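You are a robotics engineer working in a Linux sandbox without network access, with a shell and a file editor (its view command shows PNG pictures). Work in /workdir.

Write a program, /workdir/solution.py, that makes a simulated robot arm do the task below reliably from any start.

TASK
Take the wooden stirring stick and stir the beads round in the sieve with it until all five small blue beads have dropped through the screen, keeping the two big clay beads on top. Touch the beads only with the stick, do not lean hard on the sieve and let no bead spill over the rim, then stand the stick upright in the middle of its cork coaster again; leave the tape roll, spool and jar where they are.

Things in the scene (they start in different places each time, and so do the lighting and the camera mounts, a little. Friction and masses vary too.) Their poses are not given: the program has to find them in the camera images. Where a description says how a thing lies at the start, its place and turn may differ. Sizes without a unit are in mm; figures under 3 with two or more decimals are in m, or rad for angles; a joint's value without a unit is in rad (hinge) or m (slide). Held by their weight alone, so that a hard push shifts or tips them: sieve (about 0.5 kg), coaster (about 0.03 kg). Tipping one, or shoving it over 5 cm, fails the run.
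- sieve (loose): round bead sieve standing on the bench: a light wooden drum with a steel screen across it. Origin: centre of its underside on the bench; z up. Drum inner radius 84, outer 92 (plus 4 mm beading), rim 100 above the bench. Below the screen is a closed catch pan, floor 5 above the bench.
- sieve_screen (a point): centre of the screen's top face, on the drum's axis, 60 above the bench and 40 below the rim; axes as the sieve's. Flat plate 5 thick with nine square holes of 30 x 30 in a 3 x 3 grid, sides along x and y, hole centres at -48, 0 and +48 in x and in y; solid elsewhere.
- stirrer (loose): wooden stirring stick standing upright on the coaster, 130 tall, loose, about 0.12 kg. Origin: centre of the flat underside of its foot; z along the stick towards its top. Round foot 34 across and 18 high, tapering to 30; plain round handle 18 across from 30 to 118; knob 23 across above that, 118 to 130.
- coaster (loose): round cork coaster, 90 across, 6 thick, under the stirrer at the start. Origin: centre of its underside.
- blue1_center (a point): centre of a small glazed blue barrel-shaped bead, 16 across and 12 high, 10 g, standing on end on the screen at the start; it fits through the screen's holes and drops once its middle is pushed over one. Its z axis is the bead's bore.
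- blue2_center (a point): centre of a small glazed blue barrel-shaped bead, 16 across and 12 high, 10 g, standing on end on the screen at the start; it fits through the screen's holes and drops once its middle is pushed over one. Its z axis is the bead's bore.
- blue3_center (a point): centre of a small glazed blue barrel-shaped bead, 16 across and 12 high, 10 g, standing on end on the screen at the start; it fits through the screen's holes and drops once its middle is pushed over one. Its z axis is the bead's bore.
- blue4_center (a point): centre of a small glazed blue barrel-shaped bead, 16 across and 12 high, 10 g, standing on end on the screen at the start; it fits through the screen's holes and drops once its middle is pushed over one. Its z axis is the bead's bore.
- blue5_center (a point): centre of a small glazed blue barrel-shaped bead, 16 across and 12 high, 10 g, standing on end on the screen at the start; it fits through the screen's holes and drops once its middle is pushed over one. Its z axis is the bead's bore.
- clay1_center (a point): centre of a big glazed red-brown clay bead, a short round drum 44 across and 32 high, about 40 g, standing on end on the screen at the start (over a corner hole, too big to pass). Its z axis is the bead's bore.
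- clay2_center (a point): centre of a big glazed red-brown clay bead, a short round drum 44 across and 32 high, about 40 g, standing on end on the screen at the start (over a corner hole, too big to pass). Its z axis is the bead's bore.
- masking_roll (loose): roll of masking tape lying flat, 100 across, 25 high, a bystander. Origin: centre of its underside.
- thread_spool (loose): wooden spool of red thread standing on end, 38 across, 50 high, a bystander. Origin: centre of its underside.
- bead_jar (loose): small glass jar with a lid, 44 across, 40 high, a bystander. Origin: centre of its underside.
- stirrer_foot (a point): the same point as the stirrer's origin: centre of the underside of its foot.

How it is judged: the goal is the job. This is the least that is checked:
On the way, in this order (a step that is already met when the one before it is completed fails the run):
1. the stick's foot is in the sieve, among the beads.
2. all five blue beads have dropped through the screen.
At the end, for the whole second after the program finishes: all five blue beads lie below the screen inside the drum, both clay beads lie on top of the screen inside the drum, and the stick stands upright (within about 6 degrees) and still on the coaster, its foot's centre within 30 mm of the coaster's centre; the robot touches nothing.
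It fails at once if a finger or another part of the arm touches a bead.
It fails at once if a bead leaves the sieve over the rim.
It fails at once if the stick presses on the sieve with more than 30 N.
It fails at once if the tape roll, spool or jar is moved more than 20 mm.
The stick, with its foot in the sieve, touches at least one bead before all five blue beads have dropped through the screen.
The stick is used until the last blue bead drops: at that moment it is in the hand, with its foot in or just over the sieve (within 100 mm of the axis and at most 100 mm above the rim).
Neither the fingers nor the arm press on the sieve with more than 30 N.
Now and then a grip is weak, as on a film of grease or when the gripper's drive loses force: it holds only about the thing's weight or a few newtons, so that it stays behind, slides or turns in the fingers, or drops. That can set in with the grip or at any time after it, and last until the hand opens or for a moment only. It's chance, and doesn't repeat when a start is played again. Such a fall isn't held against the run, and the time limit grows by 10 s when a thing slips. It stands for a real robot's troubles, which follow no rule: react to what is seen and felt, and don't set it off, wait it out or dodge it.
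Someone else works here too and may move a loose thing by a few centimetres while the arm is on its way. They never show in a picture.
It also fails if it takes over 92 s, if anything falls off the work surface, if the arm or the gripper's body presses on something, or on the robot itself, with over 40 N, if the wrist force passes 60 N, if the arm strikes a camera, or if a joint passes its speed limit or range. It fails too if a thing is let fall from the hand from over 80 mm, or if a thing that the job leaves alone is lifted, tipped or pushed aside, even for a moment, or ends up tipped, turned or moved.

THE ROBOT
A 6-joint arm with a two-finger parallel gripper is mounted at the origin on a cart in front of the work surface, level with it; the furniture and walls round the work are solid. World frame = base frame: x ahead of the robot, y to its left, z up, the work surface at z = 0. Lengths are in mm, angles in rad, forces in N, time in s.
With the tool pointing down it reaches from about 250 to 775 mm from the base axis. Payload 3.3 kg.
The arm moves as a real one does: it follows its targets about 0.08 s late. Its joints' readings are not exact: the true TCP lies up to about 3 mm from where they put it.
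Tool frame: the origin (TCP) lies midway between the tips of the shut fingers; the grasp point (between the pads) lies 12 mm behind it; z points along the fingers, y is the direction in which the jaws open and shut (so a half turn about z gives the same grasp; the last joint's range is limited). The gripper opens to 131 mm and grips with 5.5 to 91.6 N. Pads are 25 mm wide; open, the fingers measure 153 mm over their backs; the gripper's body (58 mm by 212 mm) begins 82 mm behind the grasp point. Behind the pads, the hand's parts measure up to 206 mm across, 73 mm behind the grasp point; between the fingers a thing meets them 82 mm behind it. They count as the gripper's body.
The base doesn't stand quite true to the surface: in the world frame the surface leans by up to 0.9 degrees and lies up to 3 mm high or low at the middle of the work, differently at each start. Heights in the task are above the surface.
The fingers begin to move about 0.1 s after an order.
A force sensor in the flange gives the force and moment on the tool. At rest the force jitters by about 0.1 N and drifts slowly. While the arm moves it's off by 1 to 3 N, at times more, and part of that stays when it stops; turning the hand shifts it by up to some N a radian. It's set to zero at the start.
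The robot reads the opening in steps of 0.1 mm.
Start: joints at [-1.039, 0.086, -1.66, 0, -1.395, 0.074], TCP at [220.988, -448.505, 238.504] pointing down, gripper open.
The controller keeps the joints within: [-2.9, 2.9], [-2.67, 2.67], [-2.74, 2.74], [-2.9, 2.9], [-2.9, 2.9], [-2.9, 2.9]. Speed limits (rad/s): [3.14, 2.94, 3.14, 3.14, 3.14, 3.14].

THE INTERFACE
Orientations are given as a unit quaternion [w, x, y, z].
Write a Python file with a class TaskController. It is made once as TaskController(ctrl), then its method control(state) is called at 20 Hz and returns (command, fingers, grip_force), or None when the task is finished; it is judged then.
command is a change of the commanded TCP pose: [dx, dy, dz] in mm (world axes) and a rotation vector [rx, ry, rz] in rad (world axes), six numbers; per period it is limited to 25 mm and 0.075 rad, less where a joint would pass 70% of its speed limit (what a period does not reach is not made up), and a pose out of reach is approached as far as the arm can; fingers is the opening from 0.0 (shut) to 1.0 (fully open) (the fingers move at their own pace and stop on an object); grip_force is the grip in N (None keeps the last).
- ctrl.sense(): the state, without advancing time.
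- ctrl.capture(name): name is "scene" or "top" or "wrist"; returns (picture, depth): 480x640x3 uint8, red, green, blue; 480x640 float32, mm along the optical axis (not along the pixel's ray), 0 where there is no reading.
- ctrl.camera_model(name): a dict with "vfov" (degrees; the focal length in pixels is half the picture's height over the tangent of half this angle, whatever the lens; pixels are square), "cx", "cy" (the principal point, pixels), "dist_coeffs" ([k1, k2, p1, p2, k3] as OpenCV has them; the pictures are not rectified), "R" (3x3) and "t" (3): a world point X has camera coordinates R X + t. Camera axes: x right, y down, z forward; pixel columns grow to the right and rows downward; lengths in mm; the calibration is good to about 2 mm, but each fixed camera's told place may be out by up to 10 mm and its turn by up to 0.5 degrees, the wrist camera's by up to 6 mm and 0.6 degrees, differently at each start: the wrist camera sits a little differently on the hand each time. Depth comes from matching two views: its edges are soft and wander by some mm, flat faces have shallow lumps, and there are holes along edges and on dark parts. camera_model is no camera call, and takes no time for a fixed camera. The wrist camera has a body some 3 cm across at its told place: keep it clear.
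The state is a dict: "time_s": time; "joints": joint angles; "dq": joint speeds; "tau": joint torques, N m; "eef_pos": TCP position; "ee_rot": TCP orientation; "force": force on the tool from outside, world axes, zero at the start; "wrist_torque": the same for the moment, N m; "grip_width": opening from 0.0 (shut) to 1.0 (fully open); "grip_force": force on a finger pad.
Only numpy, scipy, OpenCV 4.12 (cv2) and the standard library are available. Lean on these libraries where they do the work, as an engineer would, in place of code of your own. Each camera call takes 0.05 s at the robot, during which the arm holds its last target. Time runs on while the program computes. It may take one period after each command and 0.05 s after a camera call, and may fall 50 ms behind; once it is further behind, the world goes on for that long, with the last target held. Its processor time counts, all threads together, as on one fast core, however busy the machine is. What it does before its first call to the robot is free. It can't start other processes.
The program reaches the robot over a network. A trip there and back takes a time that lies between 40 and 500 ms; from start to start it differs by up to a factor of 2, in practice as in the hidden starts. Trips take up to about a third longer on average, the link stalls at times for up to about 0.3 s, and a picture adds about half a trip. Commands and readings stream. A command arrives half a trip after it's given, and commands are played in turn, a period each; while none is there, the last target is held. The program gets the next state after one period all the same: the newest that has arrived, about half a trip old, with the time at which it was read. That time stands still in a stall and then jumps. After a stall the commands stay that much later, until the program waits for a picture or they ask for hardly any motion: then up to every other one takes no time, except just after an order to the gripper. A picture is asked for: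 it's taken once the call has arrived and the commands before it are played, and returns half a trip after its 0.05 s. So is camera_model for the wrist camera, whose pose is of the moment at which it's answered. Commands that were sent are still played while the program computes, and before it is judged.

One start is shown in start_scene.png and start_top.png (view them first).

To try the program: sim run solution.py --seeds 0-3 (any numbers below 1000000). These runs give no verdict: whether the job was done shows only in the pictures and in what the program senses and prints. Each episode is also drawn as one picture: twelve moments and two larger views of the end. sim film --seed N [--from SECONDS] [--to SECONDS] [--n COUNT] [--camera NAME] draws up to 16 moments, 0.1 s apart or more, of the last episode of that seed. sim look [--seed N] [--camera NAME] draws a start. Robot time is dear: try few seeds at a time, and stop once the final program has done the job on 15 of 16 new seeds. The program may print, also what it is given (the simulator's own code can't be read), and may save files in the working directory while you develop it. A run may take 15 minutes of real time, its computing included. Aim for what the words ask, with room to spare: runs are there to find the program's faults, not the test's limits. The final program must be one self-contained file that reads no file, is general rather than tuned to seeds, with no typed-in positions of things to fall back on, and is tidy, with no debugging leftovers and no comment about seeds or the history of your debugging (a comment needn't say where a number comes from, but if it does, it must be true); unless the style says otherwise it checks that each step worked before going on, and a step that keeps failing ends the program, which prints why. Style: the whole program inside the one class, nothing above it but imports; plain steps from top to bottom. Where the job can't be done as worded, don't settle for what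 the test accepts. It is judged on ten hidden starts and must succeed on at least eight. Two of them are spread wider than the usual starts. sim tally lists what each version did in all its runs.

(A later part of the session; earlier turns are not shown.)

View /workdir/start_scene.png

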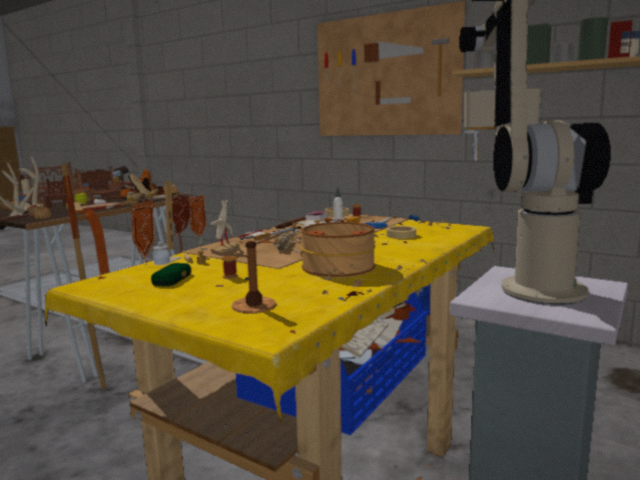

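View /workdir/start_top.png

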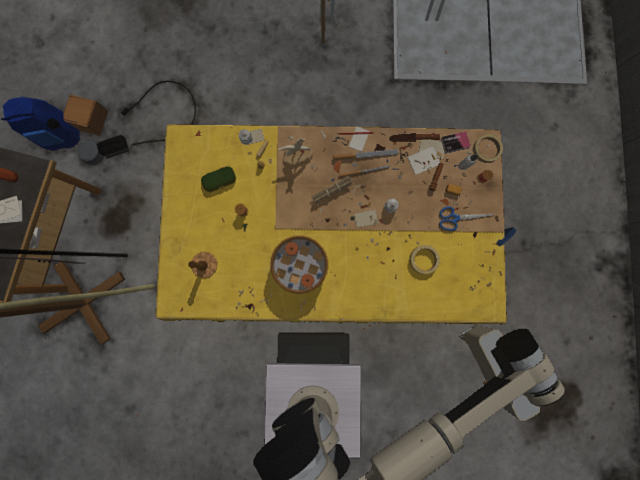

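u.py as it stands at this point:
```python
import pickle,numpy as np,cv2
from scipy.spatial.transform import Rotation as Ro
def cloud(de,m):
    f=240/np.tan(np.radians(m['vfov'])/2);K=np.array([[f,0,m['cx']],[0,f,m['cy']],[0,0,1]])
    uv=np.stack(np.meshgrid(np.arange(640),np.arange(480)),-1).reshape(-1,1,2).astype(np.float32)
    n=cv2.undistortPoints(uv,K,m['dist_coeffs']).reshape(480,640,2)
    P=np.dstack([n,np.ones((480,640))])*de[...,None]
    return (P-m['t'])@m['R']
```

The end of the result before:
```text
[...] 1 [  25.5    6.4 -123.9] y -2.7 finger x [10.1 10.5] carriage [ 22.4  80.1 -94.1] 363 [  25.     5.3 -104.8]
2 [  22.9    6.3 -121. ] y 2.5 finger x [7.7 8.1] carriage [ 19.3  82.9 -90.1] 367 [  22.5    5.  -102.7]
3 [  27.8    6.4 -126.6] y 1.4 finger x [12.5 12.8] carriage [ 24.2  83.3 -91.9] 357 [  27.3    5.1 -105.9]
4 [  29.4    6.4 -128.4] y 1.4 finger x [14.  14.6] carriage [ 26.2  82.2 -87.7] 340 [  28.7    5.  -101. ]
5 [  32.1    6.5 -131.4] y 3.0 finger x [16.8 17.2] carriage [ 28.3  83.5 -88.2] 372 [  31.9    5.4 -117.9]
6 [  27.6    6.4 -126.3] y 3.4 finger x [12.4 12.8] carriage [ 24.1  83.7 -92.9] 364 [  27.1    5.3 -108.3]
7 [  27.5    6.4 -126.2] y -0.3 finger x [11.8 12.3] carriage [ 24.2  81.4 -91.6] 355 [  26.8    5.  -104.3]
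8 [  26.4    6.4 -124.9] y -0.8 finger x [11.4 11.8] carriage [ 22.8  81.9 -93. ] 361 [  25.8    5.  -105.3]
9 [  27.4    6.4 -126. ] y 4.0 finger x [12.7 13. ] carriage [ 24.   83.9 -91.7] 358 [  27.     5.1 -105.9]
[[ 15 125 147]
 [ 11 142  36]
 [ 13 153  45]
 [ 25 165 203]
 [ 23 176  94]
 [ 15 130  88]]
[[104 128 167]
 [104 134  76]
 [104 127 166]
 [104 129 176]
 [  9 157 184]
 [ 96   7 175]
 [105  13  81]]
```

```bash
cd /workdir; cat > v.py <<'E'
from u import *
L=pickle.load(open('data/e.pkl','rb'))
def pad(im,de,m,st):
    R=Ro.from_quat(np.roll(st['ee_rot'],-1)).as_matrix();p=st['eef_pos'];U=(cloud(de,m)-p)@R
    h=cv2.cvtColor(im,cv2.COLOR_RGB2HSV)
    k=(de>0)&(U[...,2]<-25)&(U[...,2]>-65)&(h[...,1]>110)&(abs(U[...,1])>50)&(abs(U[...,1])<75)&(abs(U[...,0])<20)
    return [np.percentile(U[k&(U[...,1]*s>0),2],[1,5]).round(1) for s in(1,-1)],k.sum()
for tag,im,de,m,st in L:
    R=Ro.from_quat(np.roll(st['ee_rot'],-1)).as_matrix();p=st['eef_pos'];U=(cloud(de,m)-p)@R
    Q=U[de>0];k=(np.hypot(Q[:,0]+2,Q[:,1]-2)<9)&(Q[:,2]>-85)&(Q[:,2]<-40)
    print(tag,k.sum(),k.any() and np.percentile(Q[k,2],[10,25,50,75]).round(1),p[2].round(1), pad(im,de,m,st) if tag in('start','above') else '')
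for k in range(10):
    d=pickle.load(open(f'data/d{k}.pkl','rb'));print(k,pad(*d['wrist'],d['st']))
o=[cv2.resize(np.clip(L[i][1][200:380,240:400,::-1]*2.5,0,255).astype(np.uint8),None,fx=3,fy=3,interpolation=cv2.INTER_CUBIC) for i in (3,4,5)]
cv2.imwrite('m.png',np.hstack(o))
E
python3 v.py
```

View /workdir/m.png

```text
start 12 [-71.6 -69.  -64.6 -64. ] 238.1 ([array([-50.4, -48.8]), array([-52.5, -48. ])], np.int64(2968))
above 8 [-73.6 -67.5 -64.1 -59.9] 200.5 ([array([-50.6, -49. ]), array([-52. , -48.1])], np.int64(2919))
near 19 [-69.7 -67.7 -65.  -61.6] 149.7 
down 992 [-71.5 -63.5 -54.1 -47.7] 57.5 
hang 1225 [-57.2 -56.7 -56.1 -55.2] 75.5 
lift 1275 [-57.7 -56.9 -56.2 -55.4] 201.6 
sieve200 1359 [-57.5 -56.8 -56.1 -55.4] 200.6 
sieve200b 1393 [-57.3 -56.7 -56.2 -55.4] 200.9 
sieve220 1428 [-57.5 -56.9 -56.3 -55.5] 220.2 
sieve150 1411 [-57.3 -56.8 -56.2 -55.4] 150.5 
0 ([array([-53.9, -51.3]), array([-53.7, -52.5])], np.int64(3523))
1 ([array([-52.5, -51.1]), array([-53.4, -51.2])], np.int64(3323))
2 ([array([-50.9, -49.2]), array([-50.4, -48.1])], np.int64(2945))
3 ([array([-54.8, -51.6]), array([-56.4, -52. ])], np.int64(3505))
4 ([array([-53.7, -46.3]), array([-51. , -46.2])], np.int64(2366))
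5 ([array([-51. , -47.8]), array([-55.5, -47.9])], np.int64(2499))
6 ([array([-55.1, -54.2]), array([-56.4, -54.8])], np.int64(3835))
7 ([array([-53.5, -50.8]), array([-53.5, -50.4])], np.int64(3307))
8 ([array([-53.7, -52.2]), array([-55.1, -51.4])], np.int64(3422))
9 ([array([-53.6, -52.1]), array([-55. , -51.9])], np.int64(3516))
```

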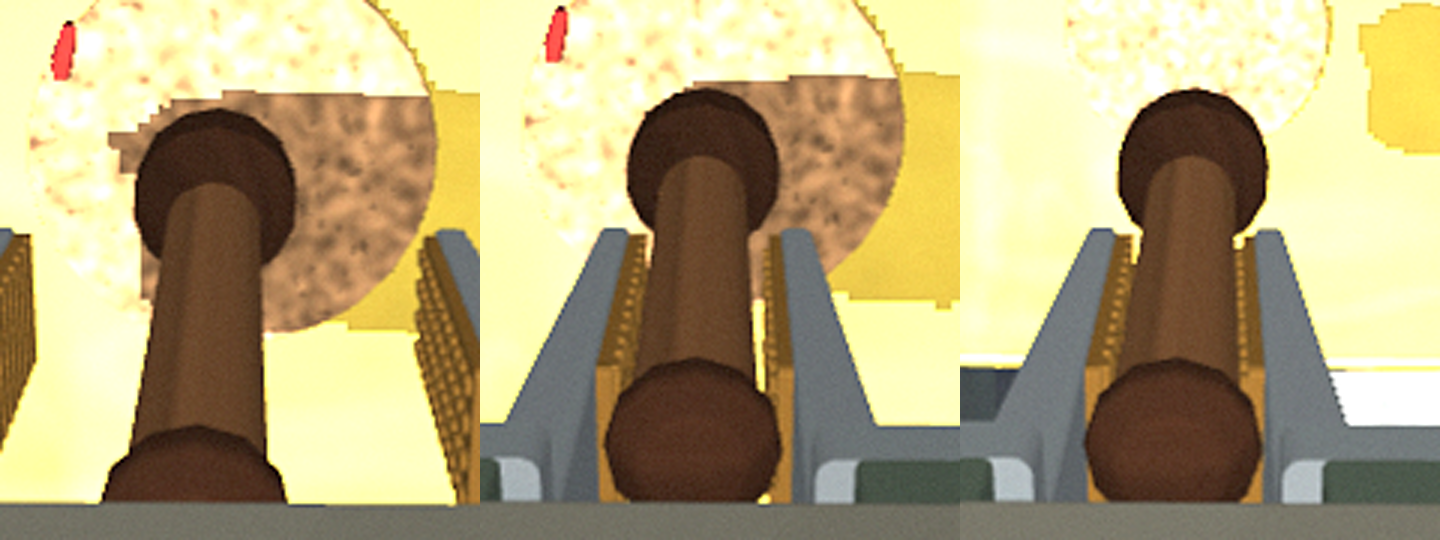

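```bash
cd /workdir; cat > solution.py <<'E'
import cv2
import numpy as np
from scipy import ndimage
from scipy.optimize import least_squares
from scipy.spatial.transform import Rotation


class TaskController:
    """Stirs the blue beads through the sieve and stands the stick back on its coaster.

    The steps are generators that yield one command per control period; job() is the plan.
    Lengths are in mm, angles in rad, forces in N, times in s.
    """

    class Failed(Exception):
        """A step kept failing; the message says why."""

    PERIOD = 0.05
    DOWN = Rotation.from_euler("x", np.pi)  # fingers down, wrist camera on the far side
    CELL = 2.0                              # grid size of the plan-view maps

    OPENING = 131.0
    FINGER_FRONT = 12.5    # tool x of the fingers' face that the wrist camera sees
    WIDE_GAP = 80.0        # passes over the stick
    LOOSE_GAP = 19.5       # lets the handle slide, but not the knob
    GRIP_FORCE = 40.0

    STICK_LENGTH = 130.0
    HANDLE_RADIUS = 9.0
    FOOT_RADIUS = 17.0
    FOOT_BELOW_TCP = 72.0  # with the knob resting on the pads
    COASTER_RADIUS = 45.0
    COASTER_HEIGHT = 6.0
    SCREEN_HEIGHT = 60.0
    RIM_HEIGHT = 100.0
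    RIM_RADIUS = 87.0      # the rim's top as it appears in the depth picture
    WALL_RADIUS = 84.0

    TRAVEL_HEIGHT = 215.0  # TCP height at which the held foot clears the sieve
    HOVER = 3.5            # foot above the screen while stirring
    WALL_LAP = 64.0        # widest circle of the foot's centre
    STIR_SPEED = 75.0
    FORCE_LIMIT = 8.0
    STIR_DEADLINE = 74.0   # leaves time to put the stick back

    def __init__(self, ctrl):
        self.ctrl = ctrl
        self.steps = self.job()
        self.gap = self.OPENING
        self.rays = {}
        self.camera_shift = np.zeros(3)
        self.foot = np.array([0.0, 0.0, self.FOOT_BELOW_TCP])  # tool frame
        self.lean = 0.0                                        # stick's turn about tool y

    def control(self, state):
        self.state = state
        try:
            command = next(self.steps)
        except StopIteration:
            return None
        except self.Failed as reason:
            print(f"Stopped: {reason}")
            return None
        return command, self.gap / self.OPENING, self.GRIP_FORCE

    # ------------------------------------------------------------------ the plan

    def job(self):
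        self.target, self.target_rot = self.tcp_pose(self.state)
        self.calibrate_wrist_camera()
        self.survey_bench()
        for _ in range(4):
            yield from self.pick_up_stick()
            trouble = yield from self.sift_beads()
            yield from self.put_stick_back()
            if trouble is None:
                break
            print(f"Stirring interrupted: {trouble}")
            if self.state["time_s"] > self.STIR_DEADLINE - 10:
                break
        if trouble is not None:
            raise self.Failed(f"blue beads may be left on the screen ({trouble})")
        print("Done: no blue bead is left on the screen and the stick stands on its coaster.")

    def pick_up_stick(self):
        """Takes the handle between the pads with the knob resting on their upper edges."""
        for _ in range(4):
            self.gap = self.WIDE_GAP
            yield from self.move([*self.stick[:2], self.stick[2] + 175])
            yield from self.look()
            if not self.find_standing_stick():
                continue
            yield from self.move(self.stick + [0, 0, 150])
            yield from self.look()
            if not self.find_standing_stick() or self.distance(self.stick, self.target) > 8:
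                continue
            above = self.stick + [0, 0, 150]
            if (yield from self.move(self.stick + [0, 0, self.FOOT_BELOW_TCP - 10], 130, guard=True)):
                yield from self.look()
                if self.handle_between_pads():
                    yield from self.set_gap(self.LOOSE_GAP)
                    yield from self.move(self.stick + [0, 0, self.FOOT_BELOW_TCP + 11], 50)
                    yield from self.wait(0.2)
                    yield from self.set_gap(0.0)
                    yield from self.look()
                    if self.measure_grip() and self.grip_is_true():
                        yield from self.rise()
                        return
                    yield from self.release(self.stick)
            print("The grasp did not take; trying again.")
            yield from self.move(above)
        raise self.Failed("could not find and grasp the standing stick")

    def sift_beads(self):
        """Stirs until a look from above finds no blue bead; returns what stopped it, or None."""
        self.laps = 0
        while True:
            yield from self.move([self.sieve[0] - 88, self.sieve[1], self.TRAVEL_HEIGHT + 15])
            yield from self.look()
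            self.check_stick_held()
            self.find_sieve()
            if self.distance(self.sieve - [88, 0, 0], self.target) > 12:
                continue
            blue = self.find_blue_beads()
            print(f"{self.state['time_s']:.1f} s: {len(blue)} blue beads on the screen")
            if self.laps and not blue:
                return None
            if not self.grip_is_true():
                return "the stick has shifted in the fingers"
            if self.state["time_s"] > self.STIR_DEADLINE:
                return "out of time"
            if (yield from self.enter_sieve()):
                yield from self.stir(blue)
            yield from self.rise()

    def enter_sieve(self):
        """Lowers the foot onto a free patch of the screen; False if that did not work."""
        seen_at = self.sieve
        spot = self.find_free_spot()
        yield from self.move_foot([*spot[:2], self.TRAVEL_HEIGHT - self.FOOT_BELOW_TCP])
        yield from self.move_foot(spot + [0, 0, 48])
        yield from self.look()
        self.check_stick_held()
        self.find_sieve()
        if self.distance(self.sieve, seen_at) > 5:
            return False
        if not (yield from self.move_foot(spot + [0, 0, 16], 80, guard=True)):
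            return False
        return (yield from self.move_foot([*spot[:2], self.sieve[2] + self.HOVER], 30, guard=True))

    def stir(self, blue):
        """Goes round, each lap on the circle of the innermost blue bead still in sight."""
        while self.state["time_s"] < self.STIR_DEADLINE:
            radius = min([self.distance(bead, self.sieve) for bead in blue] + [self.WALL_LAP])
            sense = 1 if self.laps // 2 % 2 == 0 else -1
            self.laps += 1
            free = yield from self.follow(self.lap(max(radius, 22.0), sense), self.STIR_SPEED, guard=True)
            yield from self.look()
            self.check_stick_held()
            self.find_sieve()
            blue = self.find_blue_beads()
            if not (free and blue and self.grip_is_true()):
                break
        # Ease away from the wall so that nothing pinched there rides up with the foot.
        foot = self.foot_target()
        yield from self.move_foot(foot + 0.12 * np.append((self.sieve - foot)[:2], 0), 60)

    def put_stick_back(self):
        for _ in range(3):
            yield from self.move([self.coaster[0] - 45, self.coaster[1], self.TRAVEL_HEIGHT])
            yield from self.look()
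            self.check_stick_held()
            self.find_coaster()
            upright = self.DOWN * Rotation.from_euler("y", -self.lean)
            yield from self.move_foot([*self.coaster[:2], self.foot_target()[2]], rot=upright)
            yield from self.move_foot(self.coaster + [0, 0, 25], 180)
            yield from self.look()
            self.check_stick_held()
            self.find_coaster()
            yield from self.move_foot(self.coaster + [0, 0, 25])
            yield from self.move_foot(self.coaster + [0, 0, 3], 50, guard=True)
            yield from self.release(self.coaster)
            self.stick = self.coaster.copy()
            yield from self.move([*self.target[:2], self.coaster[2] + 150])
            yield from self.move(self.coaster + [0, 0, 175], rot=self.DOWN)
            yield from self.look()
            if not self.find_standing_stick():
                raise self.Failed("the stick did not stay standing")
            self.find_coaster()
            miss = self.distance(self.stick, self.coaster)
            print(f"{self.state['time_s']:.1f} s: the stick stands {miss:.0f} mm from the coaster's centre")
            if miss < 15:
                return
            yield from self.pick_up_stick()
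        raise self.Failed("could not stand the stick in the middle of the coaster")

    def release(self, support):
        """Lets the stick hang by its knob, lowers it until it stands, and opens the hand."""
        yield from self.set_gap(self.LOOSE_GAP)
        yield from self.move([*self.target[:2], support[2] + self.foot[2] - 7], 30, guard=True)
        yield from self.wait(0.2)
        yield from self.set_gap(self.WIDE_GAP)

    # ------------------------------------------------------------------ motion

    def wait(self, seconds):
        for _ in range(round(seconds / self.PERIOD)):
            yield np.zeros(6)

    def set_gap(self, gap):
        """Orders the fingers and waits until they are there or have stopped on the handle."""
        self.gap = gap
        for _ in range(50):
            yield np.zeros(6)
            width = self.state["grip_width"] * self.OPENING
            if abs(width - gap) < 0.6 or (gap == 0 and width < 2 * self.HANDLE_RADIUS + 0.3):
                break
        yield from self.wait(0.1)

    def follow(self, path, speed, rot=None, guard=False):
        """Takes the TCP along a polyline; with guard, stops and returns False on a push."""
        path = np.vstack([self.target, path])
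        along = np.append(0, np.cumsum(np.linalg.norm(np.diff(path, axis=0), axis=1) + 1e-9))
        turn = np.zeros(3) if rot is None else (rot * self.target_rot.inv()).as_rotvec()
        cruise = max(along[-1] / speed, np.linalg.norm(turn) / 1.0, self.PERIOD)
        ramp = np.hanning(int(np.clip(speed / 30, 4, 10)) + 2)[1:-1]
        shares = np.convolve(np.ones(int(np.ceil(cruise / self.PERIOD))), ramp)
        shares /= shares.sum()
        rest_force = self.state["force"]
        for share, done in zip(shares, np.cumsum(shares)):
            point = np.array([np.interp(done * along[-1], along, axis) for axis in path.T])
            step, self.target = point - self.target, point
            self.target_rot = Rotation.from_rotvec(turn * share) * self.target_rot
            yield np.append(step, turn * share)
            if guard and np.linalg.norm(self.state["force"] - rest_force) > self.FORCE_LIMIT:
                print(f"{self.state['time_s']:.1f} s: met resistance, backing off")
                yield from self.move(self.state["eef_pos"], 200)
                return False
        return True

    def move(self, position, speed=280.0, rot=None, guard=False):
        return (yield from self.follow([position], speed, rot, guard))

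    def move_foot(self, position, speed=280.0, rot=None, guard=False):
        hand = self.target_rot if rot is None else rot
        return (yield from self.move(position - hand.apply(self.foot), speed, rot, guard))

    def rise(self):
        yield from self.move([*self.target[:2], self.TRAVEL_HEIGHT], 200)

    def foot_target(self):
        return self.target + self.target_rot.apply(self.foot)

    def lap(self, radius, sense):
        """TCP path that spirals to the radius and goes round to the sieve's near side."""
        x, y = (self.foot_target() - self.sieve)[:2]
        start_radius, start = np.hypot(x, y), np.arctan2(y, x)
        spiral = abs(radius - start_radius) / 16
        sweep = spiral + 1.6 * np.pi
        sweep += (sense * (np.pi - start) - sweep) % (2 * np.pi)
        swept = np.linspace(0, sweep, 200)
        radii = np.interp(swept, [0, spiral + 0.2], [start_radius, radius])
        angles = start + sense * swept
        ring = np.column_stack([radii * np.cos(angles), radii * np.sin(angles), np.full(200, self.HOVER)])
        return self.sieve + ring - self.target_rot.apply(self.foot)

    # ------------------------------------------------------------------ cameras

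    @staticmethod
    def tcp_pose(state):
        return np.array(state["eef_pos"], float), Rotation.from_quat(state["ee_rot"], scalar_first=True)

    @staticmethod
    def distance(a, b):
        """Horizontal distance between points."""
        return np.linalg.norm(np.asarray(a)[..., :2] - np.asarray(b)[..., :2], axis=-1)

    @staticmethod
    def lens(model):
        focal = 240 / np.tan(np.radians(model["vfov"]) / 2)
        return np.array([[focal, 0, model["cx"]], [0, focal, model["cy"]], [0, 0, 1]])

    def camera_points(self, name, model, depth):
        """Camera-frame point of every pixel, NaN where there is no reading."""
        if name not in self.rays:
            pixels = np.dstack(np.meshgrid(np.arange(640.0), np.arange(480.0))).reshape(-1, 1, 2)
            rays = cv2.undistortPoints(pixels, self.lens(model), np.asarray(model["dist_coeffs"]))
            self.rays[name] = np.dstack([rays.reshape(480, 640, 2), np.ones((480, 640))]).astype(np.float32)
        return self.rays[name] * np.where(depth > 0, depth, np.nan)[..., None]

    def calibrate_wrist_camera(self):
        """Finds the camera's pose on the hand, corrected sideways by where it sees the open fingers."""
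        self.wrist = self.ctrl.camera_model("wrist")
        position, rot = self.tcp_pose(self.state)
        self.camera_rot = rot.as_matrix().T @ self.wrist["R"].T
        self.camera_pos = rot.inv().apply(-self.wrist["R"].T @ self.wrist["t"] - position)
        _, depth = self.ctrl.capture("wrist")
        points = self.camera_points("wrist", self.wrist, depth)[depth > 0] @ self.camera_rot.T + self.camera_pos
        x, y, z = points.T
        pads = (np.abs(z + 30) < 12) & (np.abs(x) < 8) & (np.abs(y) < 80)
        middle = (np.median(y[pads & (y > 0)]) + np.median(y[pads & (y < 0)])) / 2
        fronts = (np.abs(z + 55) < 15) & (np.abs(np.abs(y - middle) - 73) < 3)
        shift = np.array([self.FINGER_FRONT - np.median(x[fronts]), -middle, 0])
        self.camera_pos += np.clip(np.nan_to_num(shift), -8, 8)

    def look(self):
        """Lets the arm settle, then takes a wrist picture with its points in both frames."""
        yield from self.wait(0.25)
        self.picture, depth = self.ctrl.capture("wrist")
        self.state = self.ctrl.sense()
        position, rot = self.tcp_pose(self.state)
        in_tool = self.camera_points("wrist", self.wrist, depth) @ self.camera_rot.T + self.camera_pos
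        self.world = in_tool @ rot.as_matrix().T + position
        self.near = in_tool[(depth > 0) & (depth < 260)]
        # The scene: what lies beyond the fingers and the stick in them.
        holding = self.gap == 0
        self.hand = in_tool[..., 2] < (0 if holding else -80)
        if holding:
            self.hand |= (in_tool[..., 2] < self.foot[2] - 8) & (self.distance(in_tool, self.foot) < 24)
        self.scene = self.world[(depth > 0) & ~self.hand]

    # ------------------------------------------------------------------ finding things

    def plan_view(self, points, values, centre, reach):
        """Sums and counts of the values on a square grid, and the xy of the grid's cells."""
        count = int(2 * reach / self.CELL)
        corner = np.asarray(centre[:2]) - reach
        cells = np.floor((points[:, :2] - corner) / self.CELL).astype(int)
        inside = np.all((cells >= 0) & (cells < count), axis=1)
        index = cells[inside] @ [count, 1]
        sums = np.bincount(index, np.asarray(values, float)[inside], count ** 2).reshape(count, count)
        counts = np.bincount(index, minlength=count ** 2).reshape(count, count)
        return sums, counts, corner + (np.indices((count, count)).transpose(1, 2, 0) + 0.5) * self.CELL

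    def ring_mean(self, sums, counts, inner, outer):
        """Mean of a plan view over a ring round each cell."""
        half = int(outer / self.CELL) + 1
        radii = np.hypot(*np.mgrid[-half:half + 1, -half:half + 1]) * self.CELL
        kernel = ((radii >= inner) & (radii <= outer)).astype(np.float32)
        total, number = (cv2.filter2D(m.astype(np.float32), -1, kernel, borderType=cv2.BORDER_CONSTANT)
                         for m in (sums, counts))
        return total / np.maximum(number, 20)

    def heights(self, points, bench):
        """Heights of points above the plane fitted to the bench points."""
        bench = bench[::max(1, len(bench) // 3000)]
        if len(bench) < 200:
            raise self.Failed("the bench is not in sight")
        design = np.column_stack([bench[:, :2], np.ones(len(bench))])
        flat = np.ones(len(bench), bool)
        for tolerance in (8, 4, 2.5, 2.5):
            plane = np.linalg.lstsq(design[flat], bench[flat, 2], rcond=None)[0]
            flat = np.abs(design @ plane - bench[:, 2]) < tolerance
        return points[:, 2] - points[:, :2] @ plane[:2] - plane[2]

    def scene_around(self, centre, reach):
        """Scene points near the centre and their heights above the bench."""
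        points = self.scene[self.distance(self.scene, centre) < reach]
        return points, self.heights(points, points[np.abs(points[:, 2]) < 20])

    def survey_bench(self):
        """Rough places of the sieve and of the stick on its coaster, from the top camera."""
        model = self.ctrl.camera_model("top")
        for _ in range(3):
            picture, depth = self.ctrl.capture("top")
            world = (self.camera_points("top", model, depth) - model["t"]) @ model["R"]
            reach = self.distance(world, [0, 0])
            seen = (reach > 240) & (reach < 900) & (world[..., 0] > 150) & (np.abs(world[..., 2] - 65) < 95)
            points, redness = world[seen], cv2.cvtColor(picture, cv2.COLOR_RGB2LAB)[..., 1][seen]
            height = self.heights(points, points[np.abs(points[:, 2]) < 25])

            sums, counts, xy = self.plan_view(points, height > 25, [450, 0], 720)
            filled = self.ring_mean(sums, counts, 60, 92) - self.ring_mean(sums, counts, 102, 120)
            filled[self.ring_mean(counts > 0, np.ones_like(counts), 0, 92) < 0.2] = 0
            sieve = xy[np.unravel_index(filled.argmax(), filled.shape)]

            # The stick is the tall thing in reach with a reddish disc round its foot.
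            tall = (height > 65) & (self.distance(points, sieve) > 108) & (reach[seen] < 775)
            blobs, number = ndimage.label(ndimage.binary_dilation(
                self.plan_view(points, tall, [450, 0], 720)[0] > 0, iterations=4))
            candidates = []
            for blob in range(1, number + 1):
                place = xy[blobs == blob].mean(axis=0)
                away = np.where(height < 25, self.distance(points, place), np.inf)
                disc, around = redness[(away > 20) & (away < 40)], redness[(away > 52) & (away < 66)]
                if min(len(disc), len(around)) > 80:
                    candidates.append((np.median(disc) - np.median(around), place))
            if filled.max() > 0.5 and candidates:
                self.sieve = np.append(sieve, self.SCREEN_HEIGHT)
                self.stick = np.append(max(candidates, key=lambda c: c[0])[1], self.COASTER_HEIGHT)
                self.coaster = self.stick.copy()
                return
        raise self.Failed("the top camera does not show the sieve and the stick")

    def find_standing_stick(self):
        """Updates the place of the stick's foot from its knob; False if no knob is at that height."""
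        points, height = self.scene_around(self.stick, 170)
        knob = points[(np.abs(height - 135) < 9) & (self.distance(points, self.stick) < 90)
                      & (points[:, 2] < self.target[2] - 8)]
        if len(knob) < 60:
            return False
        knob = knob[self.distance(knob, np.median(knob, axis=0)) < 16]
        if len(knob) < 60:
            return False
        top = np.percentile(knob[:, 2], 60)
        centre = np.percentile(knob[knob[:, 2] > top - 3, :2], [5, 95], axis=0).mean(axis=0)
        self.stick = np.append(centre, top - self.STICK_LENGTH)
        return True

    def find_coaster(self):
        """Updates the centre of the coaster's top face, a low round step on the bench."""
        points, height = self.scene_around(self.coaster, 170)
        low = np.abs(height - 3) < 7
        points, height = points[low], height[low]
        sums, counts, xy = self.plan_view(points, np.clip(height, 0, self.COASTER_HEIGHT), self.coaster, 140)
        sums, counts = sums / np.maximum(counts, 1), counts > 0
        step = (self.ring_mean(sums, counts, 25, self.COASTER_RADIUS)
                - self.ring_mean(sums, counts, self.COASTER_RADIUS + 1, self.COASTER_RADIUS + 12))
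        step[self.distance(xy, self.coaster) > 85] = 0
        if step.max() < 2.5:
            raise self.Failed("the coaster is not in sight")
        centre = xy[np.unravel_index(step.argmax(), step.shape)]
        self.coaster = np.append(centre, np.median(points[np.abs(self.distance(points, centre) - 30) < 8, 2]))

    def find_sieve(self):
        """Updates the centre of the screen's top face from the rim's circle and the screen's level."""
        points, height = self.scene_around(self.sieve, 220)
        rim = points[np.abs(height - self.RIM_HEIGHT - 1) < 5]
        _, counts, xy = self.plan_view(rim, rim[:, 2], self.sieve, 180)
        votes = self.ring_mean(counts > 0, np.ones_like(counts), self.RIM_RADIUS - 4, self.RIM_RADIUS + 4)
        votes[self.distance(xy, self.sieve) > 80] = 0
        if votes.max() < 0.25:
            raise self.Failed("the sieve's rim is not in sight")
        centre = xy[np.unravel_index(votes.argmax(), votes.shape)]
        rim = xy[(counts > 0) & (np.abs(self.distance(xy, centre) - self.RIM_RADIUS) < 9)]
        centre = least_squares(lambda c: self.distance(rim, c[:2]) - c[2], [*centre, self.RIM_RADIUS],
                               loss="soft_l1", f_scale=3).x[:2]
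        screen = (self.distance(points, centre) < 72) & (np.abs(height - self.SCREEN_HEIGHT) < 4)
        if screen.sum() < 500:
            raise self.Failed("the sieve's screen is not in sight")
        self.sieve = np.append(centre, np.median(points[screen, 2]))

    def blue_pixels(self):
        return cv2.inRange(cv2.cvtColor(self.picture, cv2.COLOR_RGB2HSV), (92, 80, 25), (120, 255, 255)) > 0

    def find_blue_beads(self):
        """Places of the blue beads on the screen; those seen through its holes lie far lower."""
        on_top = (self.blue_pixels() & ~self.hand & (self.distance(self.world, self.sieve) < self.WALL_RADIUS + 3)
                  & (np.abs(self.world[..., 2] - self.sieve[2] - 15) < 20))
        blobs, number = ndimage.label(ndimage.binary_closing(on_top))
        beads = [self.world[(blobs == blob) & on_top] for blob in range(1, number + 1)]
        return [np.median(bead, axis=0) for bead in beads
                if len(bead) > 30 and np.percentile(bead[:, 2], 75) > self.sieve[2] + 2]

    def find_free_spot(self):
        """The place on the screen, near its middle, where the foot comes down clear of all beads."""
        rise = self.world[..., 2] - self.sieve[2]
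        beads = self.world[((rise > 15) & (rise < 50)) | (self.blue_pixels() & (rise > -5) & (rise < 50))]
        _, counts, xy = self.plan_view(beads, beads[:, 2], self.sieve, 100)
        room = ndimage.distance_transform_edt(~ndimage.binary_opening(counts > 0)) * self.CELL
        radius = self.distance(xy, self.sieve)
        score = np.where(radius < 55, np.minimum(room, self.FOOT_RADIUS + 12) - 0.05 * radius, -np.inf)
        return np.append(xy[np.unravel_index(score.argmax(), score.shape)], self.sieve[2])

    # ------------------------------------------------------------------ the stick in the hand

    def handle_between_pads(self):
        x, y, z = self.near.T
        handle = self.near[(np.abs(z) < 25) & (np.abs(y) < self.WIDE_GAP / 2 - 12) & (np.abs(x) < 30)]
        return len(handle) > 200 and self.distance(np.median(handle, axis=0), [7, 0]) < 8

    def measure_grip(self):
        """Updates the foot's place in the tool frame and the stick's lean; False if none is held."""
        if abs(self.state["grip_width"] * self.OPENING - 20) > 5:
            return False
        x, y, z = self.near[np.abs(self.near[:, 1]) < 4].T
        handle = (z > -35) & (z < 30) & (np.abs(x) < 45)
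        if handle.sum() < 100:
            return False
        slope, front = least_squares(lambda c: c[0] * z[handle] + c[1] - x[handle], [0, self.HANDLE_RADIUS],
                                     loss="cauchy").x
        self.lean = np.arctan(slope)
        self.offset = front - self.HANDLE_RADIUS / np.cos(self.lean)
        along = (x - self.offset) * np.sin(self.lean) + z * np.cos(self.lean)
        across = (x - self.offset) * np.cos(self.lean) - z * np.sin(self.lean)
        knob = (np.abs(across) < 8) & (along > -85) & (along < -40)
        length = np.median(along[knob]) + self.STICK_LENGTH if knob.sum() > 40 else self.foot[2]
        self.foot = np.array([self.offset + length * np.sin(self.lean), 0, length * np.cos(self.lean)])
        return True

    def grip_is_true(self):
        return abs(self.lean) < 0.1 and abs(self.offset - 25 * self.lean) < 7

    def check_stick_held(self):
        if not self.measure_grip():
            raise self.Failed("the stick has fallen from the hand")
E
sed -i 's/yield from self.move(\[\*self.stick\[:2\], self.stick\[2\] + 175\])/yield from self.move(self.stick + [0, 0, 190], rot=self.DOWN)/; /self.camera_shift = /d' solution.py
cat > wrap.py <<'E'

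import pickle, os, time
_Base=TaskController
class TaskController(_Base):
    def __init__(s,c):
        super().__init__(c); s.L=[]; s.T=[]
    def control(s,st):
        r=super().control(st)
        s.T.append(np.r_[st['time_s'],st['eef_pos'],s.target,st['force'],st['grip_width']*131,st['grip_force'],st['wrist_torque']])
        if r is None:
            k=0
            while os.path.exists(f'data/r{k}.pkl'):k+=1
            pickle.dump((s.L,np.array(s.T)),open(f'data/r{k}.pkl','wb'));print('log',k)
        return r
    def look(s):
        yield from super().look()
        s.L.append(dict(t=s.state['time_s'],im=s.picture,w=s.world.astype(np.float32),sieve=s.sieve,st=s.state))
    def find_sieve(s):
        super().find_sieve();s.L[-1]['sieve']=s.sieve;print(f"  {s.state['time_s']:.1f} sieve",s.sieve.round(1),'foot',s.foot.round(1),'lean',round(s.lean,3),'w',round(s.state['grip_width']*131,1),round(s.state['grip_force']),'err',(s.state['eef_pos']-s.target).round(1))
    def find_coaster(s):
        super().find_coaster();print(f"  {s.state['time_s']:.1f} coaster",s.coaster.round(1),'foot',s.foot.round(1),round(s.lean,3))
    def find_standing_stick(s):
        r=super().find_standing_stick();print(f"  {s.state['time_s']:.1f} stick",r,s.stick.round(1));return r
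    def find_blue_beads(s):
        r=super().find_blue_beads();print('     blue',[(b-s.sieve).round().astype(int).tolist() for b in r]);return r
E
cat > dev.sh <<'E'
cat solution.py wrap.py $2 > dev.py; sim run dev.py --seeds $1
E
sh dev.sh 0-1
```

```text
seed 0: ran (22.98 s, 0.41 s of it while the program computed)
  peaks (forces smoothed over 0.04 s; joint_speed as a share of its limit): {'wrist_N': 7.82, 'joint_speed': 0.22}
  printed:
      4.3 stick True [574.3 243.4  11.9]
      5.2 stick True [574.2 241.8  12.1]
      11.5 sieve [514.  -55.9  62.7] foot [-3.   0.  69.7] lean 0.002 w 17.5 35 err [ 0.6 -0.8  1.5]
         blue [[63, 38, 11], [35, -62, 9], [-30, 11, 10], [-31, 66, 11], [-68, -25, 9]]
    11.5 s: 5 blue beads on the screen
      13.3 sieve [515.1 -56.2  63.4] foot [-3.1  0.  69.8] lean -0.005 w 17.5 35 err [-0.5 -0.1 -0.2]
      18.9 sieve [513.7 -67.6  63.2] foot [-2.1  0.  69.3] lean 0.009 w 17.4 41 err [ 0.3 -0.8  0.6]
         blue [[59, 44, 10], [46, -58, 9], [-60, -41, 11]]
    20.9 s: met resistance, backing off
    Stopped: the sieve's rim is not in sight
    log 0
seed 1: ran (33.01 s, 0.54 s of it while the program computed)
  peaks (forces smoothed over 0.04 s; joint_speed as a share of its limit): {'wrist_N': 3.57, 'joint_speed': 0.23}
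  printed:
      2.5 stick True [ 445.8 -252.6    7.3]
      3.4 stick True [ 446.5 -253.     7.8]
      9.2 sieve [500.4 -73.3  60.1] foot [-5.6  0.  70.5] lean -0.022 w 17.5 35 err [0.4 0.1 1.5]
         blue [[67, -26, 10], [7, 71, 11], [-5, -73, 10], [-29, -18, 10], [-72, 6, 11]]
    9.2 s: 5 blue beads on the screen
      11.0 sieve [501.4 -73.2  60.9] foot [-5.2  0.  70.5] lean -0.017 w 17.5 35 err [-0.6 -0.2 -0.3]
      16.0 sieve [511.9 -81.   60.7] foot [-3.7  0.  70.3] lean 0.0 w 17.4 41 err [-0.3 -0.4  0.5]
         blue [[71, -17, 10], [4, 71, 11], [-3, -72, 10], [-33, -50, 11]]
      21.7 sieve [512.  -81.1  60.4] foot [-5.6  0.  69.7] lean -0.022 w 17.2 41 err [-0.8 -0.6  0.5]
         blue []
      23.7 sieve [511.2 -80.8  59.5] foot [-4.8  0.  69.7] lean -0.015 w 17.2 41 err [0.6 0.  1.5]
         blue []
    23.7 s: 0 blue beads on the screen
      25.1 coaster [ 446.2 -255.6    7.8] foot [-5.1  0.  69.6] -0.016
      27.1 coaster [ 445.2 -254.6    8.1] foot [-5.3  0.  69.6] -0.018
      31.6 stick True [ 449.9 -253.5    7.5]
      31.6 coaster [ 446.2 -253.6    8. ] foot [-5.3  0.  69.6] -0.018
    31.6 s: the stick stands 4 mm from the coaster's centre
    Done: no blue bead is left on the screen and the stick stands on its coaster.
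    log 1
seed 0 drawn, picture: /workdir/pics/film_14_0.png
seed 1 drawn, picture: /workdir/pics/film_14_1.png
2 run
```

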